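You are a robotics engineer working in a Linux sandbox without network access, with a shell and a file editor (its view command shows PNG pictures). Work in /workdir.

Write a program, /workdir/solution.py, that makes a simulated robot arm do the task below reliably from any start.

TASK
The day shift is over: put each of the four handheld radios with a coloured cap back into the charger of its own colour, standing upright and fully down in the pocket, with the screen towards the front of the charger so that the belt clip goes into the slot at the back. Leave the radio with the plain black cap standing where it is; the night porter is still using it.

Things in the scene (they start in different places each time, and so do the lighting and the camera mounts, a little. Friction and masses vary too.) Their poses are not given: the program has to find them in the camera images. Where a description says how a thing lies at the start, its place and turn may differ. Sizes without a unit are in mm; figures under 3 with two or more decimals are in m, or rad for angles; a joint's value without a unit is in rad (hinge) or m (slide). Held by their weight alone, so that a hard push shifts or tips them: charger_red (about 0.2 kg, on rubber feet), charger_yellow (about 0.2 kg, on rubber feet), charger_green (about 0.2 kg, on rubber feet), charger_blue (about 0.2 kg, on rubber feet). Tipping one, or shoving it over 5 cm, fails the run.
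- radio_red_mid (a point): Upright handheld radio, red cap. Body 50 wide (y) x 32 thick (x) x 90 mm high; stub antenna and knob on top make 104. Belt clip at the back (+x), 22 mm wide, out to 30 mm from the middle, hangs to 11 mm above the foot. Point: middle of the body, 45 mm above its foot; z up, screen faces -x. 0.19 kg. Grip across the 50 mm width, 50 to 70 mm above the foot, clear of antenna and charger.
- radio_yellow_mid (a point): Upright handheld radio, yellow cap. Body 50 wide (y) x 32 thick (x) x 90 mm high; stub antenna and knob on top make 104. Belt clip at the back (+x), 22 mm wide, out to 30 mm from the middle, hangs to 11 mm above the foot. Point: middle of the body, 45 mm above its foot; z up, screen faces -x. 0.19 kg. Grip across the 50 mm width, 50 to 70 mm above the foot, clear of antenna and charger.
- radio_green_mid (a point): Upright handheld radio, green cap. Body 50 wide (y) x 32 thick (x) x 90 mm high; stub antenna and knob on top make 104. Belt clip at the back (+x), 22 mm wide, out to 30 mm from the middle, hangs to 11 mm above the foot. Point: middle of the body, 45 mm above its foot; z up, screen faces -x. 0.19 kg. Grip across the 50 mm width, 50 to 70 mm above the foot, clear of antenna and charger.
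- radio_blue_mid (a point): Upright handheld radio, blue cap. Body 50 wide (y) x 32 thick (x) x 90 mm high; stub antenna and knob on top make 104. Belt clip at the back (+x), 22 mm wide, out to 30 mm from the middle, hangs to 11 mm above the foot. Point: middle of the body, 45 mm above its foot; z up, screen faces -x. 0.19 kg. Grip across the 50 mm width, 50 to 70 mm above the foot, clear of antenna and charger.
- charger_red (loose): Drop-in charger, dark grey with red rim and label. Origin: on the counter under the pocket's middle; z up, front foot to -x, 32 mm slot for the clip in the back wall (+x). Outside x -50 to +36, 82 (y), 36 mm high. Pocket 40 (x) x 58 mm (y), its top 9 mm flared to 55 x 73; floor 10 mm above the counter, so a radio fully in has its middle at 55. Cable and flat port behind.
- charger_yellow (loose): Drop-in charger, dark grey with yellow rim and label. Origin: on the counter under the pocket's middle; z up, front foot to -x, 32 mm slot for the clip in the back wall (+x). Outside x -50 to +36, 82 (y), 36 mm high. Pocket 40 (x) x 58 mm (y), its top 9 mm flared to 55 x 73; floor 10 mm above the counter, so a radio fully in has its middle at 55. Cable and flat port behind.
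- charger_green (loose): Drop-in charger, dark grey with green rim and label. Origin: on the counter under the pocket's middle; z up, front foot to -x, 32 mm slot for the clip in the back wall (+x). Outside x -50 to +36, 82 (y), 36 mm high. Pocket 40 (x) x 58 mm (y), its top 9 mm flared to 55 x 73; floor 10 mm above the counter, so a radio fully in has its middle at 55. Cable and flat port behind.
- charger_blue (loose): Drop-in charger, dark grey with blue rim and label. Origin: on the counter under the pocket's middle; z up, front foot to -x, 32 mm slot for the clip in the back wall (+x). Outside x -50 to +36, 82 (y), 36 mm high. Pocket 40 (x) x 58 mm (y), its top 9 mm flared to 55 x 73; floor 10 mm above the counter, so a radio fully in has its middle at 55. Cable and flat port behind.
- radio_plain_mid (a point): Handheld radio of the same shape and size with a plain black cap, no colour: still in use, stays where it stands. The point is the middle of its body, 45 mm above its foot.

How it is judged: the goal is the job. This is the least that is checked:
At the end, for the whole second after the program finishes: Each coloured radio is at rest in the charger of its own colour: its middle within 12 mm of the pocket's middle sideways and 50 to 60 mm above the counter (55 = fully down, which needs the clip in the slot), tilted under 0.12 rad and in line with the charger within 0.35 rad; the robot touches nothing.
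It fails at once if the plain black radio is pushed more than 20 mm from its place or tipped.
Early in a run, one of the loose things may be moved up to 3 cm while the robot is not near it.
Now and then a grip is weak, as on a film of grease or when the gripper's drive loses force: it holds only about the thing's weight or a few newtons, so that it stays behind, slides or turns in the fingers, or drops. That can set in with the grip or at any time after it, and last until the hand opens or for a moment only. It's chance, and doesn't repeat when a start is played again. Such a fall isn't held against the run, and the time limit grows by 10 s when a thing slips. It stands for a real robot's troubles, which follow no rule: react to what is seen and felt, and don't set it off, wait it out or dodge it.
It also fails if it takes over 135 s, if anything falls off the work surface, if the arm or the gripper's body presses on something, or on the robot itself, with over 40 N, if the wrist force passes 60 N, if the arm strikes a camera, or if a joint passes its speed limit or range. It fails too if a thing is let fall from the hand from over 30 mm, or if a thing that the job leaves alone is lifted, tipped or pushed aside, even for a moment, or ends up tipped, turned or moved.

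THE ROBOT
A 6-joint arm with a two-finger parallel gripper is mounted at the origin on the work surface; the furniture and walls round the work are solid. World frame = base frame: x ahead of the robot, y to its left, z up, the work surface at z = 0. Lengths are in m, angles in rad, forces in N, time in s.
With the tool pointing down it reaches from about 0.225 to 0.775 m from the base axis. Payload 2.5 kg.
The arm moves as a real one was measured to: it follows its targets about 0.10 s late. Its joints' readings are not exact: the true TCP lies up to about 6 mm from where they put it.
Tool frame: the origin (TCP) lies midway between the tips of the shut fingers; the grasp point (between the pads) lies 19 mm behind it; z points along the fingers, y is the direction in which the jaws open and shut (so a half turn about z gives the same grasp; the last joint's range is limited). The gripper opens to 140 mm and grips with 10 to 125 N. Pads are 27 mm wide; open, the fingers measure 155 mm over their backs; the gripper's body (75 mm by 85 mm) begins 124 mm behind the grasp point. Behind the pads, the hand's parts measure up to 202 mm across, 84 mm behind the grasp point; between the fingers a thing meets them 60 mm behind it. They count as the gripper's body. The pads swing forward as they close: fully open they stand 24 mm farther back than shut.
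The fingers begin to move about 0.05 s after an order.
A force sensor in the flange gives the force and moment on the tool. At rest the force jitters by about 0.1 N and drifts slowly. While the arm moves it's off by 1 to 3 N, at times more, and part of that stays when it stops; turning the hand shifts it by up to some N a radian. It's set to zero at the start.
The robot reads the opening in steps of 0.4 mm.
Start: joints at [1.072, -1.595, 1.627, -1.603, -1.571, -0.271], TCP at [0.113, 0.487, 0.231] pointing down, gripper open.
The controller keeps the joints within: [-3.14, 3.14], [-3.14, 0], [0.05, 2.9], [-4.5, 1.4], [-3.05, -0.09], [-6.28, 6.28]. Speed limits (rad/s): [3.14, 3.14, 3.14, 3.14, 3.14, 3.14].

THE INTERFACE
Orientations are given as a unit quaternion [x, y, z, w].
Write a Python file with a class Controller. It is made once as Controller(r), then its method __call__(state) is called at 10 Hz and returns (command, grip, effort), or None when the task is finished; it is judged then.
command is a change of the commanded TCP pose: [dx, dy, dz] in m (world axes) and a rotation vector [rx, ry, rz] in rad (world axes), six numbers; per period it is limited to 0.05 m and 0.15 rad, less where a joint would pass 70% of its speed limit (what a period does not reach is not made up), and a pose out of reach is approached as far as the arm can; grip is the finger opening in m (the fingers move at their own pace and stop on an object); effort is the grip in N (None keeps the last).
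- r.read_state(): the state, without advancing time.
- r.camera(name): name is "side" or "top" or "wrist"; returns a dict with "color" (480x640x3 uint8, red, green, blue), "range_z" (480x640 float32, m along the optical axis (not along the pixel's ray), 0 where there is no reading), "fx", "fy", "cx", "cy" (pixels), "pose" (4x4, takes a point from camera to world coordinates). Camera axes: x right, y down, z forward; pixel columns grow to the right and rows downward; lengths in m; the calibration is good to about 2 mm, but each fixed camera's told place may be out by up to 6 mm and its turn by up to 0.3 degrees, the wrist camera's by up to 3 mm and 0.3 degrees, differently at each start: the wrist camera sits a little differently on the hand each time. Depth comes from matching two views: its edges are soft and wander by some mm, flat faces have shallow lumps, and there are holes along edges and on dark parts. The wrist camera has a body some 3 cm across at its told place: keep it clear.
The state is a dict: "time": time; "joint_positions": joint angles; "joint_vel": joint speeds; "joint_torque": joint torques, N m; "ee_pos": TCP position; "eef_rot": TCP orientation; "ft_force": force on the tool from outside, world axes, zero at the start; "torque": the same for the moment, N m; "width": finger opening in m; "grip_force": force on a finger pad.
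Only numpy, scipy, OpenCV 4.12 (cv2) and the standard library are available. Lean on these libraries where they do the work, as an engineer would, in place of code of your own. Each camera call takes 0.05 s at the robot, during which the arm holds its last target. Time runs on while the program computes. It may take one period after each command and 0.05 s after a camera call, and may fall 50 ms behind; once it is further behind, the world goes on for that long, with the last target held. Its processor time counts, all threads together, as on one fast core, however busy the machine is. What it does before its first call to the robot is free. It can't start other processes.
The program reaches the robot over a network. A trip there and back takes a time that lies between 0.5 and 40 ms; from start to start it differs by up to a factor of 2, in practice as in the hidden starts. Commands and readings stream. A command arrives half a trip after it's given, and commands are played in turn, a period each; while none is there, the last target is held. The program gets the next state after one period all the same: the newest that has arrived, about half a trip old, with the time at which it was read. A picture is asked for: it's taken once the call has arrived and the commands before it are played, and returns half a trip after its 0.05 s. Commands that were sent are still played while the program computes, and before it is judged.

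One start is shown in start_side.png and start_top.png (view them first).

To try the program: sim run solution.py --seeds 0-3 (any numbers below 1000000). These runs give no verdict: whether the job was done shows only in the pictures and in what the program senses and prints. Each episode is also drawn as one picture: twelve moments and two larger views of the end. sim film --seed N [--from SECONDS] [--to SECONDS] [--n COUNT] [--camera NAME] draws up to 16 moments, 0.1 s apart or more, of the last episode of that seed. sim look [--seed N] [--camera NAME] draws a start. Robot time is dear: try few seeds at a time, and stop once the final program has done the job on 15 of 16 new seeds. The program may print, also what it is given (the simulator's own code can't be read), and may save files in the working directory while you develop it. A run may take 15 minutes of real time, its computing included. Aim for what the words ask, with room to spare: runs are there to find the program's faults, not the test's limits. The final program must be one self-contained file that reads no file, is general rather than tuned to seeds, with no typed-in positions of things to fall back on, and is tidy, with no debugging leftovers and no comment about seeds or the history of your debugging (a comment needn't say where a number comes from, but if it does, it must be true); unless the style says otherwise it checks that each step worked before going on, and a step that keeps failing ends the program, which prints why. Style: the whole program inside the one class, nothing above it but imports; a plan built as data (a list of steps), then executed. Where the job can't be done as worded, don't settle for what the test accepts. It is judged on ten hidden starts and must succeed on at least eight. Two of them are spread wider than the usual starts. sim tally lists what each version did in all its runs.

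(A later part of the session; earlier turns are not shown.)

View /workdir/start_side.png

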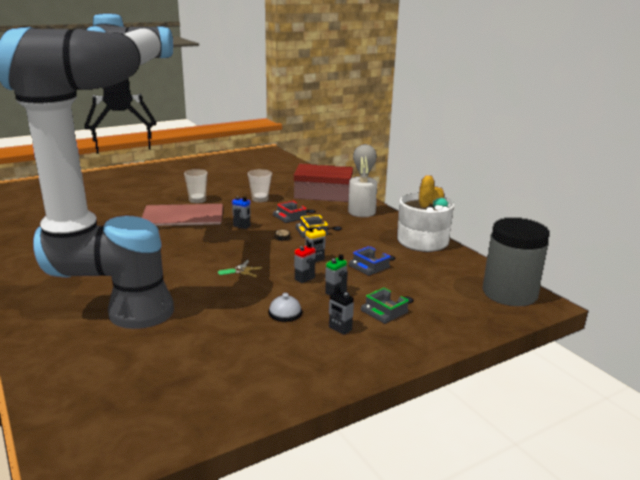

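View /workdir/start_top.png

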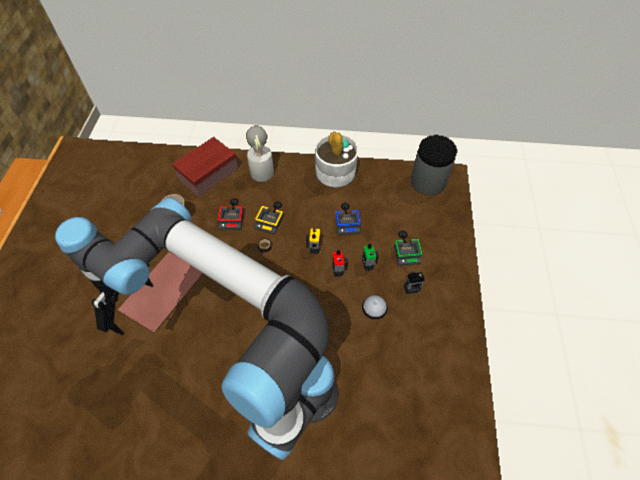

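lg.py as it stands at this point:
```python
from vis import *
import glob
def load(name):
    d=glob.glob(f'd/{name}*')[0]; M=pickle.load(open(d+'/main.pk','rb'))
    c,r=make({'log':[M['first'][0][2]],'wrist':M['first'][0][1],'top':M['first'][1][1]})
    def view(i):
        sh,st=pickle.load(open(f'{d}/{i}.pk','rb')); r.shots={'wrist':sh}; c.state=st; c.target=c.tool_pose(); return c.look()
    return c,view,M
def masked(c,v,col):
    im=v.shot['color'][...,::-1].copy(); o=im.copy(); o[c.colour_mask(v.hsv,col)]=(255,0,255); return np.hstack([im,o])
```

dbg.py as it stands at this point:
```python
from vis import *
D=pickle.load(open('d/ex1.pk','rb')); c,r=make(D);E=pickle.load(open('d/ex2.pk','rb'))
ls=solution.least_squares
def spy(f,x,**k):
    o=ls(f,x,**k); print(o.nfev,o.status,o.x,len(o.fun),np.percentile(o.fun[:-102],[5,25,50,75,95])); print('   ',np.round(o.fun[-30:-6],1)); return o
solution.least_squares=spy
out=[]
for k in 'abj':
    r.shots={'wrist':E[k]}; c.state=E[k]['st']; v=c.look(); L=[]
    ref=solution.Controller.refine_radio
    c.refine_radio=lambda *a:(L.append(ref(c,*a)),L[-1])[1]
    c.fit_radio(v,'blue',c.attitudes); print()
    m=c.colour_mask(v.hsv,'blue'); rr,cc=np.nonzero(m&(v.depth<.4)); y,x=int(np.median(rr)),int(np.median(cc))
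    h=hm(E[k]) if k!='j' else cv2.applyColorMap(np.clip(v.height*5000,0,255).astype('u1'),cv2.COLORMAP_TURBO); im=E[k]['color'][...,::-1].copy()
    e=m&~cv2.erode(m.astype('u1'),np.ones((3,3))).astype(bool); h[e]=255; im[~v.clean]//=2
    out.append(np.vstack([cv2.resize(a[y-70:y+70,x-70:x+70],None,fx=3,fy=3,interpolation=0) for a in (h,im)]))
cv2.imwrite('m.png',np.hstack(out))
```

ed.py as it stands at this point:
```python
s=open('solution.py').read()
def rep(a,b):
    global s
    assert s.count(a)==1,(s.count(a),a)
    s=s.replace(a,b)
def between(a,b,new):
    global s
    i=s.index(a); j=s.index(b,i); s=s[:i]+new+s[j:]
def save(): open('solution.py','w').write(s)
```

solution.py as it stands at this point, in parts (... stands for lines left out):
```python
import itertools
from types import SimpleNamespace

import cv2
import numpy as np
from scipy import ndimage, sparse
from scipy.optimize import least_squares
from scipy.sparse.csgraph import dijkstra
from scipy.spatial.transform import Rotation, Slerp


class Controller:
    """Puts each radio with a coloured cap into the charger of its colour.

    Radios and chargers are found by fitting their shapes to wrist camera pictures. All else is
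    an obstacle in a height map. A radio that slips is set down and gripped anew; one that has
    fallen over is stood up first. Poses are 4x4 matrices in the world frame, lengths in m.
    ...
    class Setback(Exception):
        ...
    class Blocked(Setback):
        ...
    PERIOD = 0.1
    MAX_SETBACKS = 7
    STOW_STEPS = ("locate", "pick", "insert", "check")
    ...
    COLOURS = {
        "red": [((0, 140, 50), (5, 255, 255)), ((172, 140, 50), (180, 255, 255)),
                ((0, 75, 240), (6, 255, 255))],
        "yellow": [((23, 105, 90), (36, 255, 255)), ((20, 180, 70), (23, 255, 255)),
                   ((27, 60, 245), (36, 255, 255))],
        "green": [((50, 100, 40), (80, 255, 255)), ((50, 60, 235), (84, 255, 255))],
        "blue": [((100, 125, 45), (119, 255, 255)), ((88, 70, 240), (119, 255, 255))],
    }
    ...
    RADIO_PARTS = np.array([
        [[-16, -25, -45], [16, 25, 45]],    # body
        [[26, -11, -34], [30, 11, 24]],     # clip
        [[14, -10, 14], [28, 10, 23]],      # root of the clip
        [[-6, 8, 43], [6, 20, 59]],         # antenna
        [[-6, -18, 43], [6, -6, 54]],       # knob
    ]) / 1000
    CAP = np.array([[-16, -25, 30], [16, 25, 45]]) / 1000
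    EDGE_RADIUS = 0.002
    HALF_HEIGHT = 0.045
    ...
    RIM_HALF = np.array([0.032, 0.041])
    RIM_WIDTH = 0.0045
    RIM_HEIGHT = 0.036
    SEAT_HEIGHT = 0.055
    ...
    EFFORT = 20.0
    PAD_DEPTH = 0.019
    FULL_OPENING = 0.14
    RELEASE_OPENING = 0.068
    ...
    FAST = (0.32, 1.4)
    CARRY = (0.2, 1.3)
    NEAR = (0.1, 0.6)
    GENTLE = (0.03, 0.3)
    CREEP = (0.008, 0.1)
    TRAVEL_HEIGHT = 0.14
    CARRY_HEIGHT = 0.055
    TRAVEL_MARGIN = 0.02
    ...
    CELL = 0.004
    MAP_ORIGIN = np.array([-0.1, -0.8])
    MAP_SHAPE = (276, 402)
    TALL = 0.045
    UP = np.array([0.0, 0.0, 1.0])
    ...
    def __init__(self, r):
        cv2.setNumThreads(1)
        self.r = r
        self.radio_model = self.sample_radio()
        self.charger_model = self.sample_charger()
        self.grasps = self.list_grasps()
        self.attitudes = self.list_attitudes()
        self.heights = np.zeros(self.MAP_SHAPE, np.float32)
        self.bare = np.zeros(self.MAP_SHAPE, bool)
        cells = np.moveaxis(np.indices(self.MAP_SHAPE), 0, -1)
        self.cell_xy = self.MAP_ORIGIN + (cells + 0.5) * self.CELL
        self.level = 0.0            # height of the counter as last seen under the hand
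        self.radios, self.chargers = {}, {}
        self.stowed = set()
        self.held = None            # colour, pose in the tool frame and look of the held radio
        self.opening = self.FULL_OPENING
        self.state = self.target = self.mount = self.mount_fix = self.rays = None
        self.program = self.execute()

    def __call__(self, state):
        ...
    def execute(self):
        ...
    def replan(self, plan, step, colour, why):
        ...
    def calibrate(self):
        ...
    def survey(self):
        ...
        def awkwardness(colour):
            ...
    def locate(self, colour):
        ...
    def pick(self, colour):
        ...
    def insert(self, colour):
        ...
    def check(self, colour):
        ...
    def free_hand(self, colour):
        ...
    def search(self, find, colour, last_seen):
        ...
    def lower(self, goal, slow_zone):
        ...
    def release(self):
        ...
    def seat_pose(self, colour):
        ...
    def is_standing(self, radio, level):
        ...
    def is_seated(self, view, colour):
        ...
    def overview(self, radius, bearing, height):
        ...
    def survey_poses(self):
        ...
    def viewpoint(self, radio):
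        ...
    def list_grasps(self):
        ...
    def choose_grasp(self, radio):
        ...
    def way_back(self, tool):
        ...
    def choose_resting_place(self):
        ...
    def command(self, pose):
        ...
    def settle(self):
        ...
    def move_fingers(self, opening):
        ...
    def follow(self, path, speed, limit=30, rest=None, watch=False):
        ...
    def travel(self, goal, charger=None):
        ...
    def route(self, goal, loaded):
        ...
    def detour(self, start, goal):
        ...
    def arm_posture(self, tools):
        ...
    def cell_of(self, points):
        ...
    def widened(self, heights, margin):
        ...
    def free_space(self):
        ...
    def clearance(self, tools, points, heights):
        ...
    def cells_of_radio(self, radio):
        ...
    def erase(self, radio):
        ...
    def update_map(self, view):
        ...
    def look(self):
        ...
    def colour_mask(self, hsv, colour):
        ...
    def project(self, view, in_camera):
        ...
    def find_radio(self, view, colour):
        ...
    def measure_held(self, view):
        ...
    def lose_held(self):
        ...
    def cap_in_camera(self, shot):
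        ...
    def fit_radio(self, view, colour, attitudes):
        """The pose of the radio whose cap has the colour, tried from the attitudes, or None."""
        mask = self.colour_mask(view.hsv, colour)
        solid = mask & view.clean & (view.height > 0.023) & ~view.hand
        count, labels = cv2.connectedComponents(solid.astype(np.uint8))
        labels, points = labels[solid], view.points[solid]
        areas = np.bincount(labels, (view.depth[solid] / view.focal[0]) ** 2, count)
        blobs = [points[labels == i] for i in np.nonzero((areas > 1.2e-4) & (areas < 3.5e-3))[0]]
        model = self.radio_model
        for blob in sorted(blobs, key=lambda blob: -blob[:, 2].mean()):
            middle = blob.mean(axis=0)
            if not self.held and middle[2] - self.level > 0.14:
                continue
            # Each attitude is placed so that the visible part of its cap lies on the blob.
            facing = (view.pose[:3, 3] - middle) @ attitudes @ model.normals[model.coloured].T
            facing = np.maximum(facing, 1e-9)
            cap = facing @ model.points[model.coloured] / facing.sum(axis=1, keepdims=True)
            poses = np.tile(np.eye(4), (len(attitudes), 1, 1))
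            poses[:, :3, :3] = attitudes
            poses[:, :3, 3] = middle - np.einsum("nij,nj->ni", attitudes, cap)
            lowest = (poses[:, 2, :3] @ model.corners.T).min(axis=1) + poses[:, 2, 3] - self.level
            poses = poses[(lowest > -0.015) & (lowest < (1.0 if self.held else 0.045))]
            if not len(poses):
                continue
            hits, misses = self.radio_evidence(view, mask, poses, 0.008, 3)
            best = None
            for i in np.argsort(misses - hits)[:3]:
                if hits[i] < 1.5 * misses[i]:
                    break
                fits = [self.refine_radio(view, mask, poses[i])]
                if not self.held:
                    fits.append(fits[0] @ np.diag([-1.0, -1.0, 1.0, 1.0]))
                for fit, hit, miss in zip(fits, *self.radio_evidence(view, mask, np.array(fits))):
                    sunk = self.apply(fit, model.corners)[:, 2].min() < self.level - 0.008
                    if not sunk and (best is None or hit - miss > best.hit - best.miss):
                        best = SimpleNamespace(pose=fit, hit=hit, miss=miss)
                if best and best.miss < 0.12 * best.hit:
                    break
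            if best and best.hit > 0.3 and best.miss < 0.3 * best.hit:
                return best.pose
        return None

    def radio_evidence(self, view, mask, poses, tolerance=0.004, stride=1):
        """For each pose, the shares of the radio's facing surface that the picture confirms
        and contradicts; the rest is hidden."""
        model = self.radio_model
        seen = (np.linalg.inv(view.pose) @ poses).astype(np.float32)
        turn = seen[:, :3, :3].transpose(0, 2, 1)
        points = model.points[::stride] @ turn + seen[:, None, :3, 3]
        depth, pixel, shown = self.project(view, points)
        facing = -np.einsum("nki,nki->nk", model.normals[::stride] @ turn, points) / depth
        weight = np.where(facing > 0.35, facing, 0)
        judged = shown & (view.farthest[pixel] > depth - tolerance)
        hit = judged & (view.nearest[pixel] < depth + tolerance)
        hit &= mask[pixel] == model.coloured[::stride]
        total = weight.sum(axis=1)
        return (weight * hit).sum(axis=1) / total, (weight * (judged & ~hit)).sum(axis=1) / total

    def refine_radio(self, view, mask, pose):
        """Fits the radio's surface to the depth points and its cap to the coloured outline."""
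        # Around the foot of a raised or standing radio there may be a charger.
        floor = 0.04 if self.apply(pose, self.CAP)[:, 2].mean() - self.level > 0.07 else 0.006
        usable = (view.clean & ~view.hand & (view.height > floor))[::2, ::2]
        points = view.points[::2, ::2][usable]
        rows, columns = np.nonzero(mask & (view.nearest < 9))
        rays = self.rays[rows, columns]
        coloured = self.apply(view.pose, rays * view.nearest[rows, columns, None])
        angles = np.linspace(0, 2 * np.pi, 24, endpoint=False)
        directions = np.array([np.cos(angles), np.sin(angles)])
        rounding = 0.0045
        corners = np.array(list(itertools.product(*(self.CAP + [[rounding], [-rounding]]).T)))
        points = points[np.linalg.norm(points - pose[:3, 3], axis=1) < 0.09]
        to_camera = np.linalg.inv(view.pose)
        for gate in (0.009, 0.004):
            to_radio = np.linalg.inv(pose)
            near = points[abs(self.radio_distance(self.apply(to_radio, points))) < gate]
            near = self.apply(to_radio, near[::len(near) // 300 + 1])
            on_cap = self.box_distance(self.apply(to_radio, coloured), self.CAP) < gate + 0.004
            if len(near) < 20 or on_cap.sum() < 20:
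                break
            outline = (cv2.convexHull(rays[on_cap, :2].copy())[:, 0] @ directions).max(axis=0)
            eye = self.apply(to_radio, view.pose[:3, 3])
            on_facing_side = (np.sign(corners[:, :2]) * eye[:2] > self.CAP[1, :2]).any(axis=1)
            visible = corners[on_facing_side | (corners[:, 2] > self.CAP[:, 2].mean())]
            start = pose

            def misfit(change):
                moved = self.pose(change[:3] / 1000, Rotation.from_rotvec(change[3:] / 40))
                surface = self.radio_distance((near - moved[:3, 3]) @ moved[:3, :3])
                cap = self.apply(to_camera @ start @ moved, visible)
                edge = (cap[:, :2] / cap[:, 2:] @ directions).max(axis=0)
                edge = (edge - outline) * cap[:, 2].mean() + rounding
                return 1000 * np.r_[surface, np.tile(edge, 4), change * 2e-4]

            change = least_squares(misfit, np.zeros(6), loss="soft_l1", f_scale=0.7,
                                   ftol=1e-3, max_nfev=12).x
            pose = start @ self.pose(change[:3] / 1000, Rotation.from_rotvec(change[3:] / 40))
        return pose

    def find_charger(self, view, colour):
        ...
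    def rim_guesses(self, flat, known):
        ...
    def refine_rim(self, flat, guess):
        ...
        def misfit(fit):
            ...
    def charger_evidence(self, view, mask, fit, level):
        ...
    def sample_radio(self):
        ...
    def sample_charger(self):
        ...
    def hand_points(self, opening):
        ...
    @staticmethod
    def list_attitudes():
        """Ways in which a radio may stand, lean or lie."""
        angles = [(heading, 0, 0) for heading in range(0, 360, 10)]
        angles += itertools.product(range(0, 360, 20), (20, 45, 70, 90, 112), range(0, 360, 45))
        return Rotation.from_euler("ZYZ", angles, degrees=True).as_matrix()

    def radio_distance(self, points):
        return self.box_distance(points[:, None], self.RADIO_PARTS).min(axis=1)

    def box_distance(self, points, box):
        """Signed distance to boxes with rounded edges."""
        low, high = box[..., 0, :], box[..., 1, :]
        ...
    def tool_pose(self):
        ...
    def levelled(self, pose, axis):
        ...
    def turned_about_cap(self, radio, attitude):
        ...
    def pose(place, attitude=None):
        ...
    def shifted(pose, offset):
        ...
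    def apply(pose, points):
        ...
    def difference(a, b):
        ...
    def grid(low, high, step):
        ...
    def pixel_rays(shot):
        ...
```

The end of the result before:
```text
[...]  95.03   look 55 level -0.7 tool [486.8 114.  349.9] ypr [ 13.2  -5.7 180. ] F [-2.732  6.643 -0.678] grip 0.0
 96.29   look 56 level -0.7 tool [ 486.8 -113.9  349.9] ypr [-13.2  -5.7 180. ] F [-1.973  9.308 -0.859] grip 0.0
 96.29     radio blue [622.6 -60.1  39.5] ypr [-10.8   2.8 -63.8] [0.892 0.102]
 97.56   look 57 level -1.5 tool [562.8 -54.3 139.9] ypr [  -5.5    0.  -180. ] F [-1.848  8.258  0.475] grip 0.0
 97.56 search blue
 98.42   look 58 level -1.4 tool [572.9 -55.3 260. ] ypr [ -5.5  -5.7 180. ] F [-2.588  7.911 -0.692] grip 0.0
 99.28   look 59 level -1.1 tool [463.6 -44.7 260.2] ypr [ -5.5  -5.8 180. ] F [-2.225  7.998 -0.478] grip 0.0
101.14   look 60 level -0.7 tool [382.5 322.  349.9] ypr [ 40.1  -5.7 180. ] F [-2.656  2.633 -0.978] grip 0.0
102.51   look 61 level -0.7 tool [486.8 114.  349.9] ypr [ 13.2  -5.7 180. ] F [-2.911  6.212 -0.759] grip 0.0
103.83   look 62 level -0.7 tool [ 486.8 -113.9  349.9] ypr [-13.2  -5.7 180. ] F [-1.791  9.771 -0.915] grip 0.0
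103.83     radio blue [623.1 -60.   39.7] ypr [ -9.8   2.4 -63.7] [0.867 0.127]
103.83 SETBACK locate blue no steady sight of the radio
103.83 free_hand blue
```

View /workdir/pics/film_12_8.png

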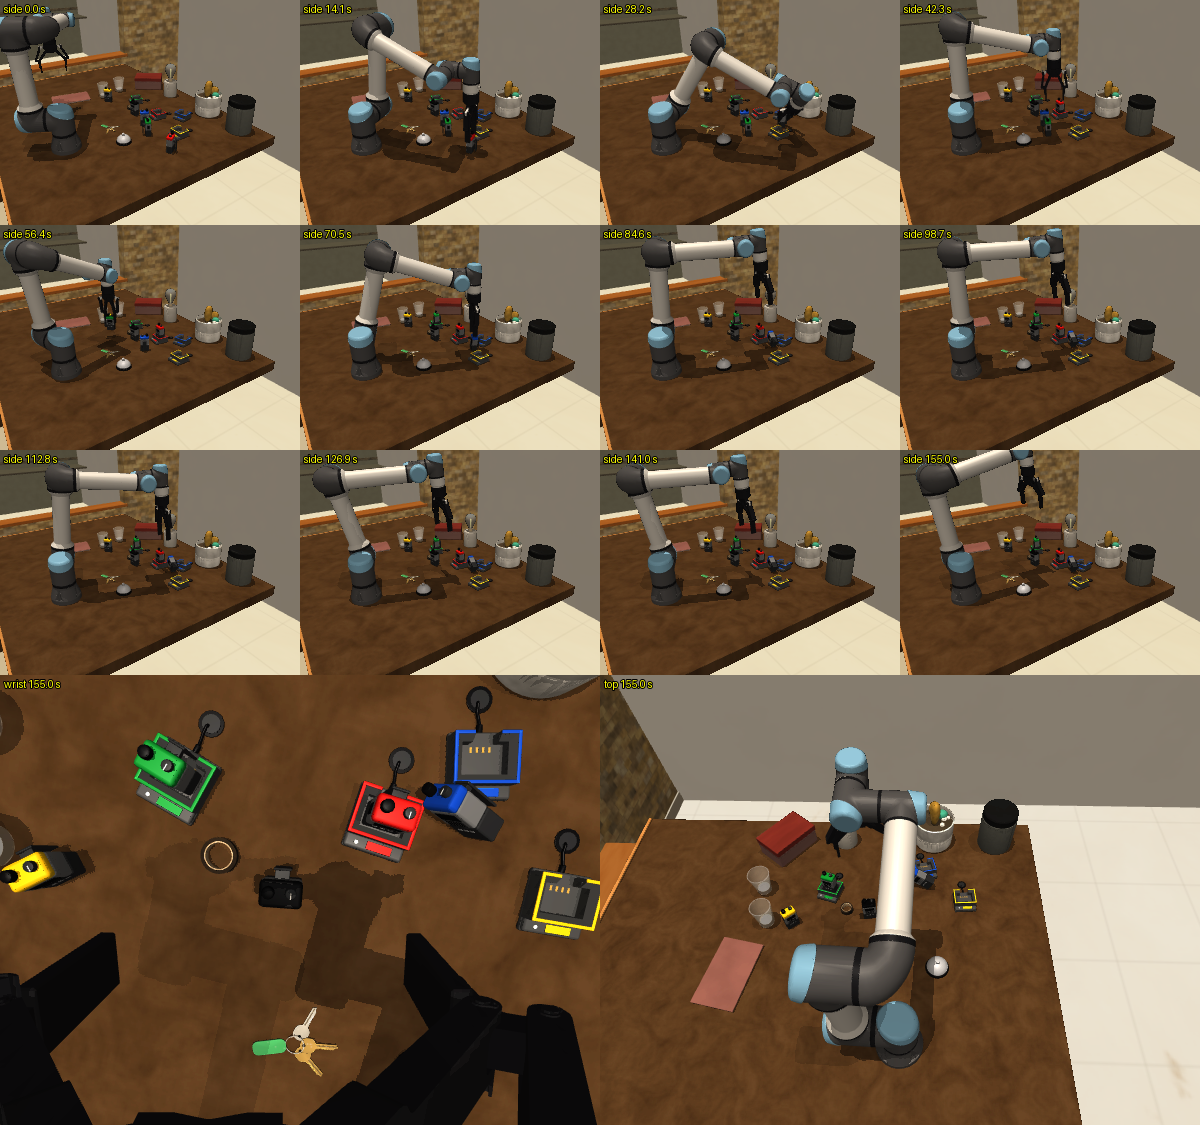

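```bash
cd /workdir; sed -n '/INJECT/,/check red/p' d/r15537*/ev.txt | cut -c1-130 | head -60; cat > dbg.py <<'E'
from lg import *
c,view,M=load('r15537')
L=M['log']
for a,b in zip(L,L[1:]):
    if np.linalg.norm(a['ft_force']-b['ft_force'])>7: print(b['time'],b['ee_pos'],b['ft_force'],b['width'])
ref=c.refine_radio; ev=c.radio_evidence
def spy(v,m,p):
    q=ref(v,m,p); print('   ',fmt(p),np.ravel(ev(v,m,p[None],.008,3)),'->',fmt(q),np.ravel(ev(v,m,q[None]))); return q
c.refine_radio=spy
def spy2(v,m,p,*a):
    h,mi=ev(v,m,p,*a)
    if len(p)>5: i=np.argmax(h-mi); print('  coarse',len(p),fmt(p[i]),h[i],mi[i])
    return h,mi
c.radio_evidence=spy2
o=[]
for i in (33,34,36,41):
    v=view(i); print(i); c.fit_radio(v,'blue',c.attitudes); im=v.shot['color'][...,::-1].copy(); m=c.colour_mask(v.hsv,'blue'); im[m]=(255,0,255); im[m&v.clean&(v.height>.023)]=(255,255,0); o.append(im)
cv2.imwrite('m.png',np.vstack([np.hstack(o[:2]),np.hstack(o[2:])]))
E
python3 dbg.py
```

View /workdir/m.png

```text
 17.77 INJECT
 18.14     cap moved [  17.175  -28.497 -185.379]
 18.50   look 8 level -2.1 tool [573.6 -94.8  96. ] ypr [ -20.3   -0.5 -180. ] F [-2.083 15.021 37.484] grip 31.0
 18.50 SETBACK insert red the radio has dropped
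 18.50 free_hand red
 18.50 release
 18.86 locate red
 19.46   look 9 level -1.5 tool [545.9 -84.5 140.1] ypr [-20.3  -0.  180. ] F [-1.023  9.954 -0.088] grip 0.0
 19.46     radio red [579.3 -69.6  22.5] ypr [-17.1   0.7 -89.5] [0.859 0.092]
 20.23   look 10 level -1.4 tool [519.8 -62.4 140. ] ypr [ -6.9  -0.  180. ] F [-1.564  8.6   -0.207] grip 0.0
 20.23     radio red [579.4 -69.4  22.3] ypr [-17.4   0.7 -89.2] [0.847 0.104]
 20.23 pick red
 20.23     grasp (5.18, 0.07, '[ 7.   9.2 -7.2] ypr [  90.  -45. -180.]')
 24.66   look 11 level -1.7 tool [583.8 -78.1  27.8] ypr [  73.3   44.2 -178.9] F [1.092 3.342 1.283] grip 21.1
 24.66     held [-0.8 -7.3 -6.7] ypr [ 90.  -0. 135.]
 24.66 insert red
 24.66 SETBACK insert red the radio needs a fresh grip to go into the charger
 24.66 free_hand red
 24.82   look 12 level -1.7 tool [583.7 -78.1  27.8] ypr [  73.3   44.2 -178.9] F [0.951 3.501 1.692] grip 21.1
 24.82     held [-0.9 -7.2 -6.6] ypr [ 90.  -0. 135.]
 26.98   look 13 level -1.1 tool [ 630.3 -155.1   93.9] ypr [  73.3  -45.  -180. ] F [-0.607  0.87  -6.448] grip 21.1
 26.98     cap moved [0.569 0.762 3.015]
 26.98     held [-1.1 -6.8 -6.6] ypr [ 90.  -0. 135.]
 26.98 lower
 28.82 release
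 29.92 locate red
 31.72   look 14 level -1.6 tool [ 593.3 -149.4  140. ] ypr [-16.7  -0.  180. ] F [-0.988  9.683 -0.05 ] grip 0.0
 31.72     radio red [ 619.8 -156.8   42.6] ypr [-16.5   0.    0. ] [0.914 0.076]
 31.72 pick red
 31.72     grasp (0.0, 0.07400000000000001, '[ 0. -0. -6.] ypr [  0.   0. 180.]')
 34.88   look 15 level -1.8 tool [ 619.7 -156.8   51.5] ypr [ -16.5    0.  -180. ] F [-1.452  9.576 -2.271] grip 20.3
 34.88     held [ 0.4 -0.1 -5.8] ypr [   0.    0. -180.]
 34.88 insert red
 36.95   look 16 level -1.6 tool [559.   31.   94.5] ypr [  -3.5    0.  -180. ] F [-2.025  7.803 -1.484] grip 20.3
 36.95     held [ 0.4 -0.1 -5.8] ypr [   0.    0. -180.]
 36.95     charger red [596.6  27.8  -2. ] ypr [-2.9  0.   0. ]
 37.62   look 17 level -1.7 tool [596.   27.7  94.2] ypr [  -3.    0. -180.] F [-2.606  7.97  -1.936] grip 20.3
 37.62     held [ 0.8  1.  -5.9] ypr [   0.    0. -180.]
 37.62     charger red [596.9  27.1  -1.7] ypr [-2.7  0.   0. ]
 37.62 lower
 39.68   look 18 level -1.9 tool [596.2  28.1  47.2] ypr [  -2.7   -0.  -180. ] F [-1.88   7.932  0.547] grip 20.4
 39.68     held [ 0.4  0.6 -5.8] ypr [   0.    0. -180.]
 39.68 release
 40.74 check red
 49.51 INJECT
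 49.71     cap moved [  17.075  -28.624 -185.717]
 50.08   look 22 level -1.6 tool [328.2 126.6  94.8] ypr [ 74.   -0.1 179.6] F [-2.056  2.996 36.262] grip 25.8
 50.08     cap moved [ 4.936  2.879 57.606]
 50.08     held [-17.3   7.3  51. ] ypr [ -0.   0. 180.]
 50.08 SETBACK insert green the radio slips in the fingers
 50.08 free_hand green
 50.24   look 23 level -1.5 tool [327.9 126.7  94.8] ypr [ 74.   -0.1 179.7] F [-3.425  2.67  30.678] grip 22.1
 50.24     held [-17.4   7.8  51. ] ypr [ -0.   0. 180.]
 50.24 release
 50.60 locate green
 51.30   look 24 level -1.1 tool [322.8  79.  140. ] ypr [ 74.  -0. 180.] F [ 0.066  0.634 -0.15 ] grip 0.0
 51.30     radio green [322.4 109.2  43.5] ypr [94.9  0.   0. ] [0.903 0.097]
 51.30 pick green
 51.30     grasp (0.0, 0.07400000000000001, '[ 0.  0. -6.] ypr [  0.   0. 180.]')
 54.67   look 25 level -1.3 tool [322.3 109.2  52.4] ypr [  94.9   -0.  -180. ] F [ 1.845 -0.689 -2.79 ] grip 20.0
18.3 [ 0.5717 -0.0963  0.0938] [-7.2788  3.2052 35.2062] 0.04725
18.4 [ 0.5734 -0.0962  0.0962] [-6.9043  8.7577 47.5891] 0.022302000000000002
18.5 [ 0.5736 -0.0949  0.096 ] [-2.0829 15.0212 37.4837] 0.008694
18.6583 [ 0.573  -0.0946  0.0963] [-0.6628 12.1276 18.1639] 0.008316
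18.7583 [ 0.5711 -0.0942  0.0993] [-0.7308  9.6528 -2.7729] 0.0026460000000000003
28.6167 [ 0.6302 -0.1547  0.0392] [-2.2319 -0.3264  3.1592] 0.045360000000000004
49.975 [0.3264 0.1265 0.0931] [ 2.0874 -0.5333  7.7158] 0.04725
50.075 [0.3281 0.1266 0.0947] [-2.0561  2.9957 36.2617] 0.022680000000000002
50.4 [0.3273 0.1267 0.0954] [ 4.361   0.7119 11.6624] 0.016632
50.5 [0.3257 0.1265 0.0993] [ 0.0743  0.2498 -3.2701] 0.00945
60.7583 [0.5834 0.2934 0.0476] [-3.1642  8.6481  5.9499] 0.049518000000000006
70.7667 [ 0.61   -0.1073  0.0932] [-2.2497  8.228  11.4367] 0.04725
70.8667 [ 0.6113 -0.1076  0.0948] [ 5.823  15.6671 27.4305] 0.025704
70.9667 [ 0.6103 -0.1074  0.0937] [-1.217   9.1545  8.0971] 0.012852
71.1333 [ 0.6099 -0.1074  0.0943] [-1.3509  8.2384  0.1751] 0.012852
33
  coarse 712 [626.9 -60.8  42.1] ypr [-10.   0. -45.] 0.5433765 0.39319986
  coarse 288 [657.7 -32.   20.9] ypr [90. 45. 90.] 0.23130472 0.41682917
  coarse 288 [653.2 -90.8  19.5] ypr [-90.  45. -90.] 0.35438672 0.51548666
34
  coarse 720 [625.4 -60.8  42.2] ypr [-10.   0. -45.] 0.513579 0.42491168
  coarse 288 [656.9 -48.5  19.6] ypr [-70. -45. -90.] 0.31010088 0.4283747
  coarse 286 [651.9 -77.2  18.7] ypr [-110.   45.  -90.] 0.33468658 0.34563372
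36
  coarse 720 [626.6 -61.7  42.3] ypr [-10.   0. -45.] 0.49066272 0.46448
  coarse 288 [728.5 -59.   20.9] ypr [140.  90.   0.] 0.07471072 0.23435085
  coarse 288 [642.1 -77.3   9. ] ypr [70.  0. 90.] 0.3162268 0.31877714
41
  coarse 720 [625.2 -61.2  42.6] ypr [-10.   0. -45.] 0.559262 0.39477894
  coarse 288 [653.6 -81.5   8.8] ypr [70.  0. 90.] 0.3523805 0.3906408
/workdir/solution.py:788: UserWarning: Gimbal lock detected. Setting third angle to zero since it is not possible to uniquely determine all angles.
  hits, misses = self.radio_evidence(view, mask, poses, 0.008, 3)
```

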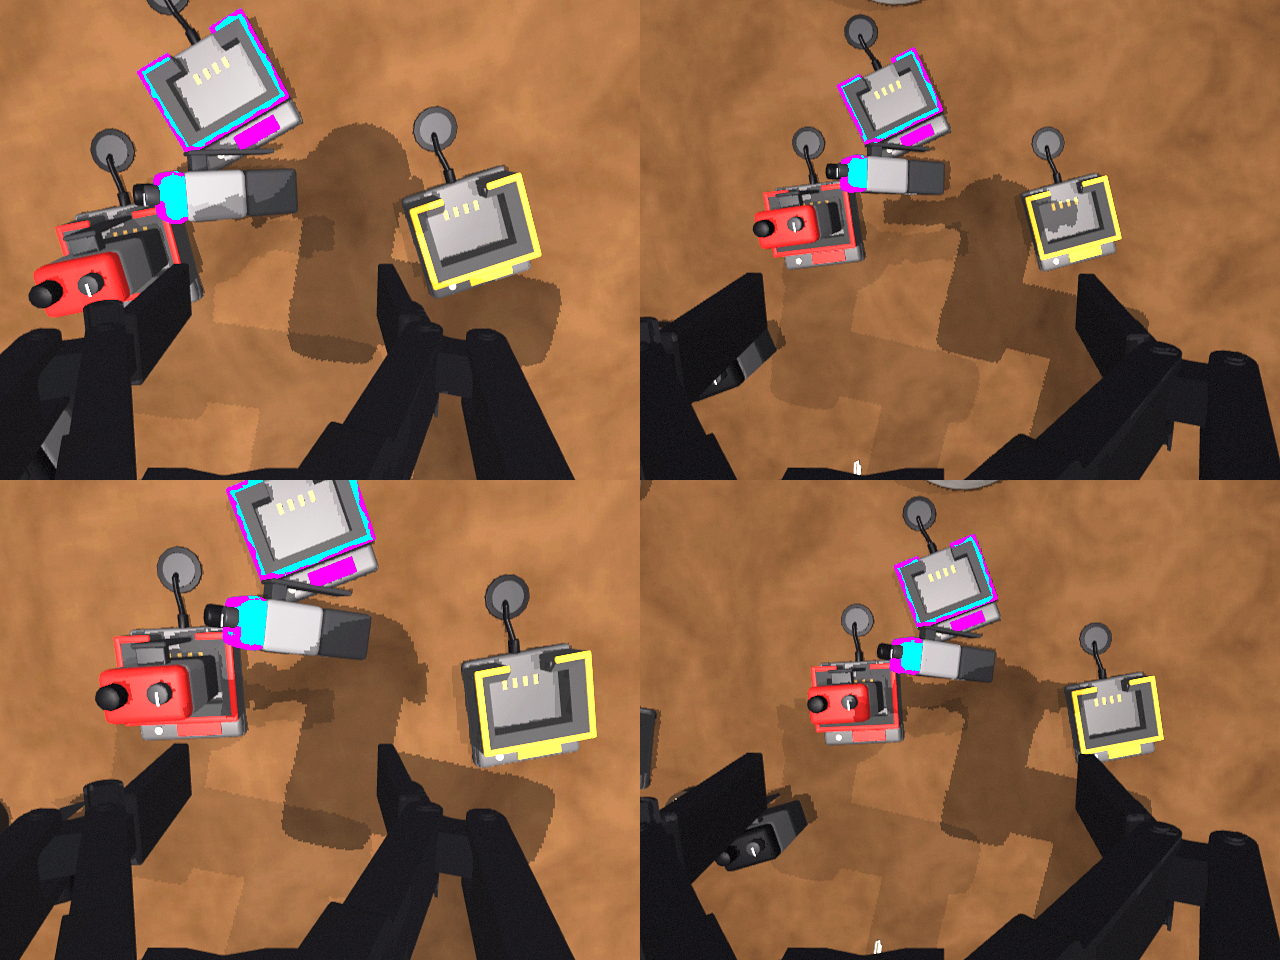

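```bash
cd /workdir; cat > syn.py <<'E'
from lg import *
import sys,warnings; warnings.simplefilter('ignore')
def render(c,tool,objs,rng):
    cam=tool@c.mount; rays=c.rays.reshape(-1,3).astype(float); d=rays@cam[:3,:3].T; o=cam[:3,3]
    z=np.where(d[:,2]<0,-o[2]/d[:,2],5); col=np.tile([150,105,65],(len(z),1)).astype('u1')
    for T,boxes in objs:
        q=c.apply(np.linalg.inv(cam),T[:3,3]); sel=np.nonzero(np.linalg.norm(rays[:,:2]-q[:2]/q[2],axis=1)<.1/q[2])[0]
        oo=c.apply(np.linalg.inv(T),o); dd=d[sel]@T[:3,:3]
        for b,cc in boxes:
            t=(np.array(b)[:,None]/1000-oo)/dd; tn=t.min(0).max(1); tf=t.max(0).min(1); h=(tn<tf)&(tn<z[sel])&(tn>0)
            z[sel[h]]=tn[h]; col[sel[h]]=cc
    z=z.reshape(480,640).astype('f4'); v,u=np.mgrid[:480,:640].astype('f4')
    n=lambda s:cv2.resize(rng.normal(size=(24,32)).astype('f4'),(640,480),interpolation=cv2.INTER_CUBIC)*s
    z=cv2.GaussianBlur(cv2.remap(z,u+n(1.2),v+n(1.2),0,borderMode=1),(0,0),1.5)+n(.0005)+rng.normal(size=z.shape).astype('f4')*.0005
    return dict(color=col.reshape(480,640,3),range_z=z,pose=cam@np.linalg.inv(c.mount_fix))
B=(30,80,220);G=(90,90,90)
radio=[([[-16,-25,-45],[16,25,30]],G),([[-15.5,-24.5,30],[15.5,24.5,45]],B),([[27,-12,-34],[30,12,24]],G),([[14,-10,14],[28,10,23]],G),([[-6,8,45],[6,20,59]],G),([[-6,-18,45],[6,-6,54]],G)]
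def charger(B): return [([[-50,-41,0],[-32,41,16]],G),([[-46,-21,16],[-35,13,17]],B),([[-32,-41,0],[36,41,10]],G)]+[([a+[0],b+[35]],G) for a,b in (([-32,-41],[-23,41]),([-32,-41],[32,-32]),([-32,32],[32,41]),([23,-41],[32,-16]),([23,16],[32,41]))]+[([a+[35],b+[36]],B) for a,b in (([-32,-41],[-27.5,41]),([-32,-41],[32,-36.5]),([-32,36.5],[32,41]),([27.5,-41],[32,-16]),([27.5,16],[32,41]))]
def scene(c,rng):
    kind=rng.integers(4); tilt=[90,90,rng.uniform(55,115),rng.uniform(5,50)][kind]
    roll=rng.integers(4)*90+(rng.normal()*12 if kind>1 else 0)
    A=R.from_euler('ZYZ',[rng.uniform(0,360),tilt,roll],degrees=True)
    z=-A.apply(c.radio_model.corners)[:,2].min()+(rng.uniform(0,.012) if kind>1 else 0)
    a=rng.uniform(-.7,.7); r=rng.uniform(.36,.66); T=c.pose([r*np.cos(a),r*np.sin(a),z],A)
    while True:
        Cg=c.pose(np.r_[T[:2,3]+rng.uniform(-.11,.11,2),0],R.from_euler('z',rng.uniform(-.4,.4)))
        p=c.apply(np.linalg.inv(Cg)@T,c.radio_model.points)
        if not ((abs(p[:,0]+.007)<.043)&(abs(p[:,1])<.041)&(p[:,2]<.036)).any(): return kind,T,Cg
if __name__=='__main__':
    c,view,M=load('r15537'); v=view(36); base=v.shot; rng=np.random.default_rng(0); bad=0; tt=[]; errs=[]
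    for i in (33,34,35,36,37,38,41,43,44,47,48,49,50):
        p=c.fit_radio(view(i),'blue',c.attitudes); print(i,p is not None and fmt(p))
    for i in range(120):
        kind,T,Cg=scene(c,rng); tool=c.viewpoint(c.shifted(T,np.r_[rng.uniform(-.02,.02,2),0]))
        if i%3==0: tool[2,3]=.26
        c.r.shots={'wrist':dict(base,**render(c,tool,[(T,radio),(Cg,charger(B))],rng))}; c.level=0; v=c.look(); c.radios={}
        t=time.process_time(); ok=c.find_radio(v,'blue'); tt.append(time.process_time()-t)
        e=c.difference(c.radios['blue'],T) if ok else (9,9); errs.append(e)
        if e[0]>.005 or e[1]>.15: bad+=1; print('bad',i,kind,np.round(e,3),np.round(R.from_matrix(T[:3,:3]).as_euler('ZYZ',degrees=True)))
    print(bad,np.mean(tt),np.max(tt),np.median(errs,axis=0))
E
export OMP_NUM_THREADS=1 OPENBLAS_NUM_THREADS=1; python3 syn.py
```

```text
33 False
34 False
35 [622.1 -59.5  38.9] ypr [-12.5   4.8 -63.5]
36 False
37 [623.3 -61.6  39.3] ypr [-11.2   2.1 -63.8]
38 False
41 False
43 False
44 False
47 False
48 False
49 False
50 [625.8 -61.3  39. ] ypr [-11.1   3.4 -63.8]
bad 1 0 [0.009 1.582] [-30.  90.  -0.]
bad 2 2 [9 9] [-91.  64. 100.]
bad 13 2 [9 9] [ 49.  91. 174.]
bad 16 0 [0.009 1.579] [-120.   90.    0.]
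bad 17 2 [9 9] [ 147.   60. -110.]
bad 19 0 [0.009 1.572] [-68.  90.  -0.]
bad 21 0 [0.009 1.501] [-159.   90.    0.]
bad 23 3 [0.007 0.2  ] [-6. 42. -1.]
bad 42 1 [0.009 1.478] [-128.   90.    0.]
bad 66 0 [0.009 1.566] [-78.  90.   0.]
bad 73 2 [9 9] [54. 67. 88.]
bad 81 0 [0.009 1.463] [87. 90. -0.]
bad 82 0 [0.01 1.57] [-68.  90.  -0.]
bad 90 2 [9 9] [-133.   80.   81.]
bad 92 3 [0.006 0.172] [-80.  44.  14.]
bad 102 1 [0.009 1.483] [91. 90.  0.]
bad 115 2 [9 9] [169.  78.  82.]
bad 118 2 [9 9] [144.  58. -71.]
18 0.0483233752166667 0.14360785499999906 [0.0011 0.0229]
```

```bash
cd /workdir; python3 - <<'E'
from ed import rep,between,save
between("        model = self.radio_model\n        for blob in sorted","    def radio_evidence",'''        for blob in sorted(blobs, key=lambda blob: -blob[:, 2].mean()):
            if not self.held and blob[:, 2].mean() - self.level > 0.14:
                continue
            fits = []
            for guess in self.radio_guesses(view, mask, blob.mean(axis=0), attitudes):
                fit = self.refine_radio(view, mask, guess)
                fits += [fit] if self.held else [fit, fit @ np.diag([-1.0, -1.0, 1.0, 1.0])]
                evidence = self.radio_evidence(view, mask, np.array(fits))
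                best = np.argmax(evidence.score)
                if evidence.agreement[best] > 0.85 and (self.held or fits[best][2, 2] > 0.99):
                    break
            if fits and evidence.agreement[best] > 0.77 and evidence.seen[best] > 0.3:
                return fits[best]
        return None

    def radio_guesses(self, view, mask, middle, attitudes):
        """Yields a few rough and distinct poses for a radio whose cap shows at a point."""
        model = self.radio_model
        sight = view.pose[:3, 3] - middle
        facing = sight / np.linalg.norm(sight) @ attitudes @ model.normals[model.coloured].T
        facing = np.where(facing > 0.35, facing, 1e-9)
        cap = facing @ model.points[model.coloured] / facing.sum(axis=1, keepdims=True)
        poses = np.tile(np.eye(4), (len(attitudes), 1, 1))
        poses[:, :3, :3] = attitudes
        poses[:, :3, 3] = middle - np.einsum("nij,nj->ni", attitudes, cap)
        scores = self.radio_evidence(view, mask, poses, 0.01, 3).score
        for _ in range(5):
            best = np.argmax(scores)
            if scores[best] <= 0:
                return
            guess = poses[best]
            scores[np.einsum("nij,ij->n", attitudes, attitudes[best]) > 1 + 2 * np.cos(0.6)] = 0
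            for nudges in self.nudges:
                nearby = guess @ nudges
                evidence = self.radio_evidence(view, mask, nearby, 0.005, 3)
                guess = nearby[np.argmax(evidence.score)]
            if evidence.agreement[np.argmax(evidence.score)] > 0.7:
                yield guess

''')
between('''        """For each pose, the shares of the radio's''',"        model = self.radio_model\n        seen",'''        """How well the picture bears out each pose: a score, the share of the facing surface
        that is seen as expected, and the share that agrees of what is not hidden."""
''')
between("        total = weight.sum(axis=1)\n","    def refine_radio",'''        hits, misses = (weight * hit).sum(axis=1), (weight * (judged & ~hit)).sum(axis=1)
        lowest = (poses[:, 2, :3] @ model.corners.T).min(axis=1) + poses[:, 2, 3] - self.level
        hits[(lowest < -0.002 - 1.5 * tolerance) | (lowest > (1.0 if self.held else 0.045))] = 0
        return SimpleNamespace(score=hits - misses, seen=hits / weight.sum(axis=1),
                               agreement=hits / np.maximum(hits + misses, 1e-6))

''')
rep("""        self.attitudes = self.list_attitudes()
""","""        self.attitudes = self.list_attitudes()
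        self.nudges = [self.list_nudges(0.006, 0.22), self.list_nudges(0.003, 0.1)]
""")
rep("""    def radio_distance(""",'''    def list_nudges(self, shift, turn):
        """Small changes of a radio's pose about its cap, no change among them."""
        spread = np.vstack([np.zeros(6), 2 * qmc.Halton(6, scramble=False).random(150) - 1])
        cap = self.CAP.mean(axis=0)
        return np.array([self.pose(cap + shift * row[:3], Rotation.from_rotvec(turn * row[3:]))
                         @ self.pose(-cap) for row in spread])

    def radio_distance(''')
rep("import Rotation, Slerp\n","import Rotation, Slerp\nfrom scipy.stats import qmc\n")
save()
s=open('wrap.txt').read().replace("np.ravel(s.radio_evidence(v,s.colour_mask(v.hsv,c),s.radios[c][None]))","np.ravel(list(vars(s.radio_evidence(v,s.colour_mask(v.hsv,c),s.radios[c][None])).values()))");open('wrap.txt','w').write(s)
E
export OMP_NUM_THREADS=1 OPENBLAS_NUM_THREADS=1; python3 syn.py
```

```text
33 [624.  -61.3  39.7] ypr [-10.    4.8 -64.3]
34 [622.8 -61.1  39.6] ypr [-10.9   2.5 -64.1]
35 [622.  -59.5  38.9] ypr [-12.6   4.8 -63.5]
36 [623.9 -61.3  39.1] ypr [-10.6   2.5 -63.8]
37 [624.5 -61.9  39.1] ypr [ -9.4   1.7 -63.8]
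38 [623.4 -61.3  39.3] ypr [-11.4   2.8 -64.1]
41 [623.8 -61.7  39.1] ypr [ -9.8   2.7 -63.6]
43 [624.3 -61.6  39.2] ypr [ -9.7   2.7 -63.8]
44 [624.4 -61.9  39.2] ypr [ -9.3   2.3 -63.9]
47 [624.  -61.6  39.4] ypr [-10.    2.4 -63.6]
48 [623.5 -60.3  38.6] ypr [-11.3   5.4 -64. ]
49 False
50 [625.8 -61.3  39. ] ypr [-11.    3.4 -63.8]
bad 13 2 [9 9] [ 49.  91. 174.]
bad 83 0 [0.007 3.05 ] [-139.   90.   90.]
2 0.1551037309333336 0.28776165200000037 [0.0009 0.0193]
```

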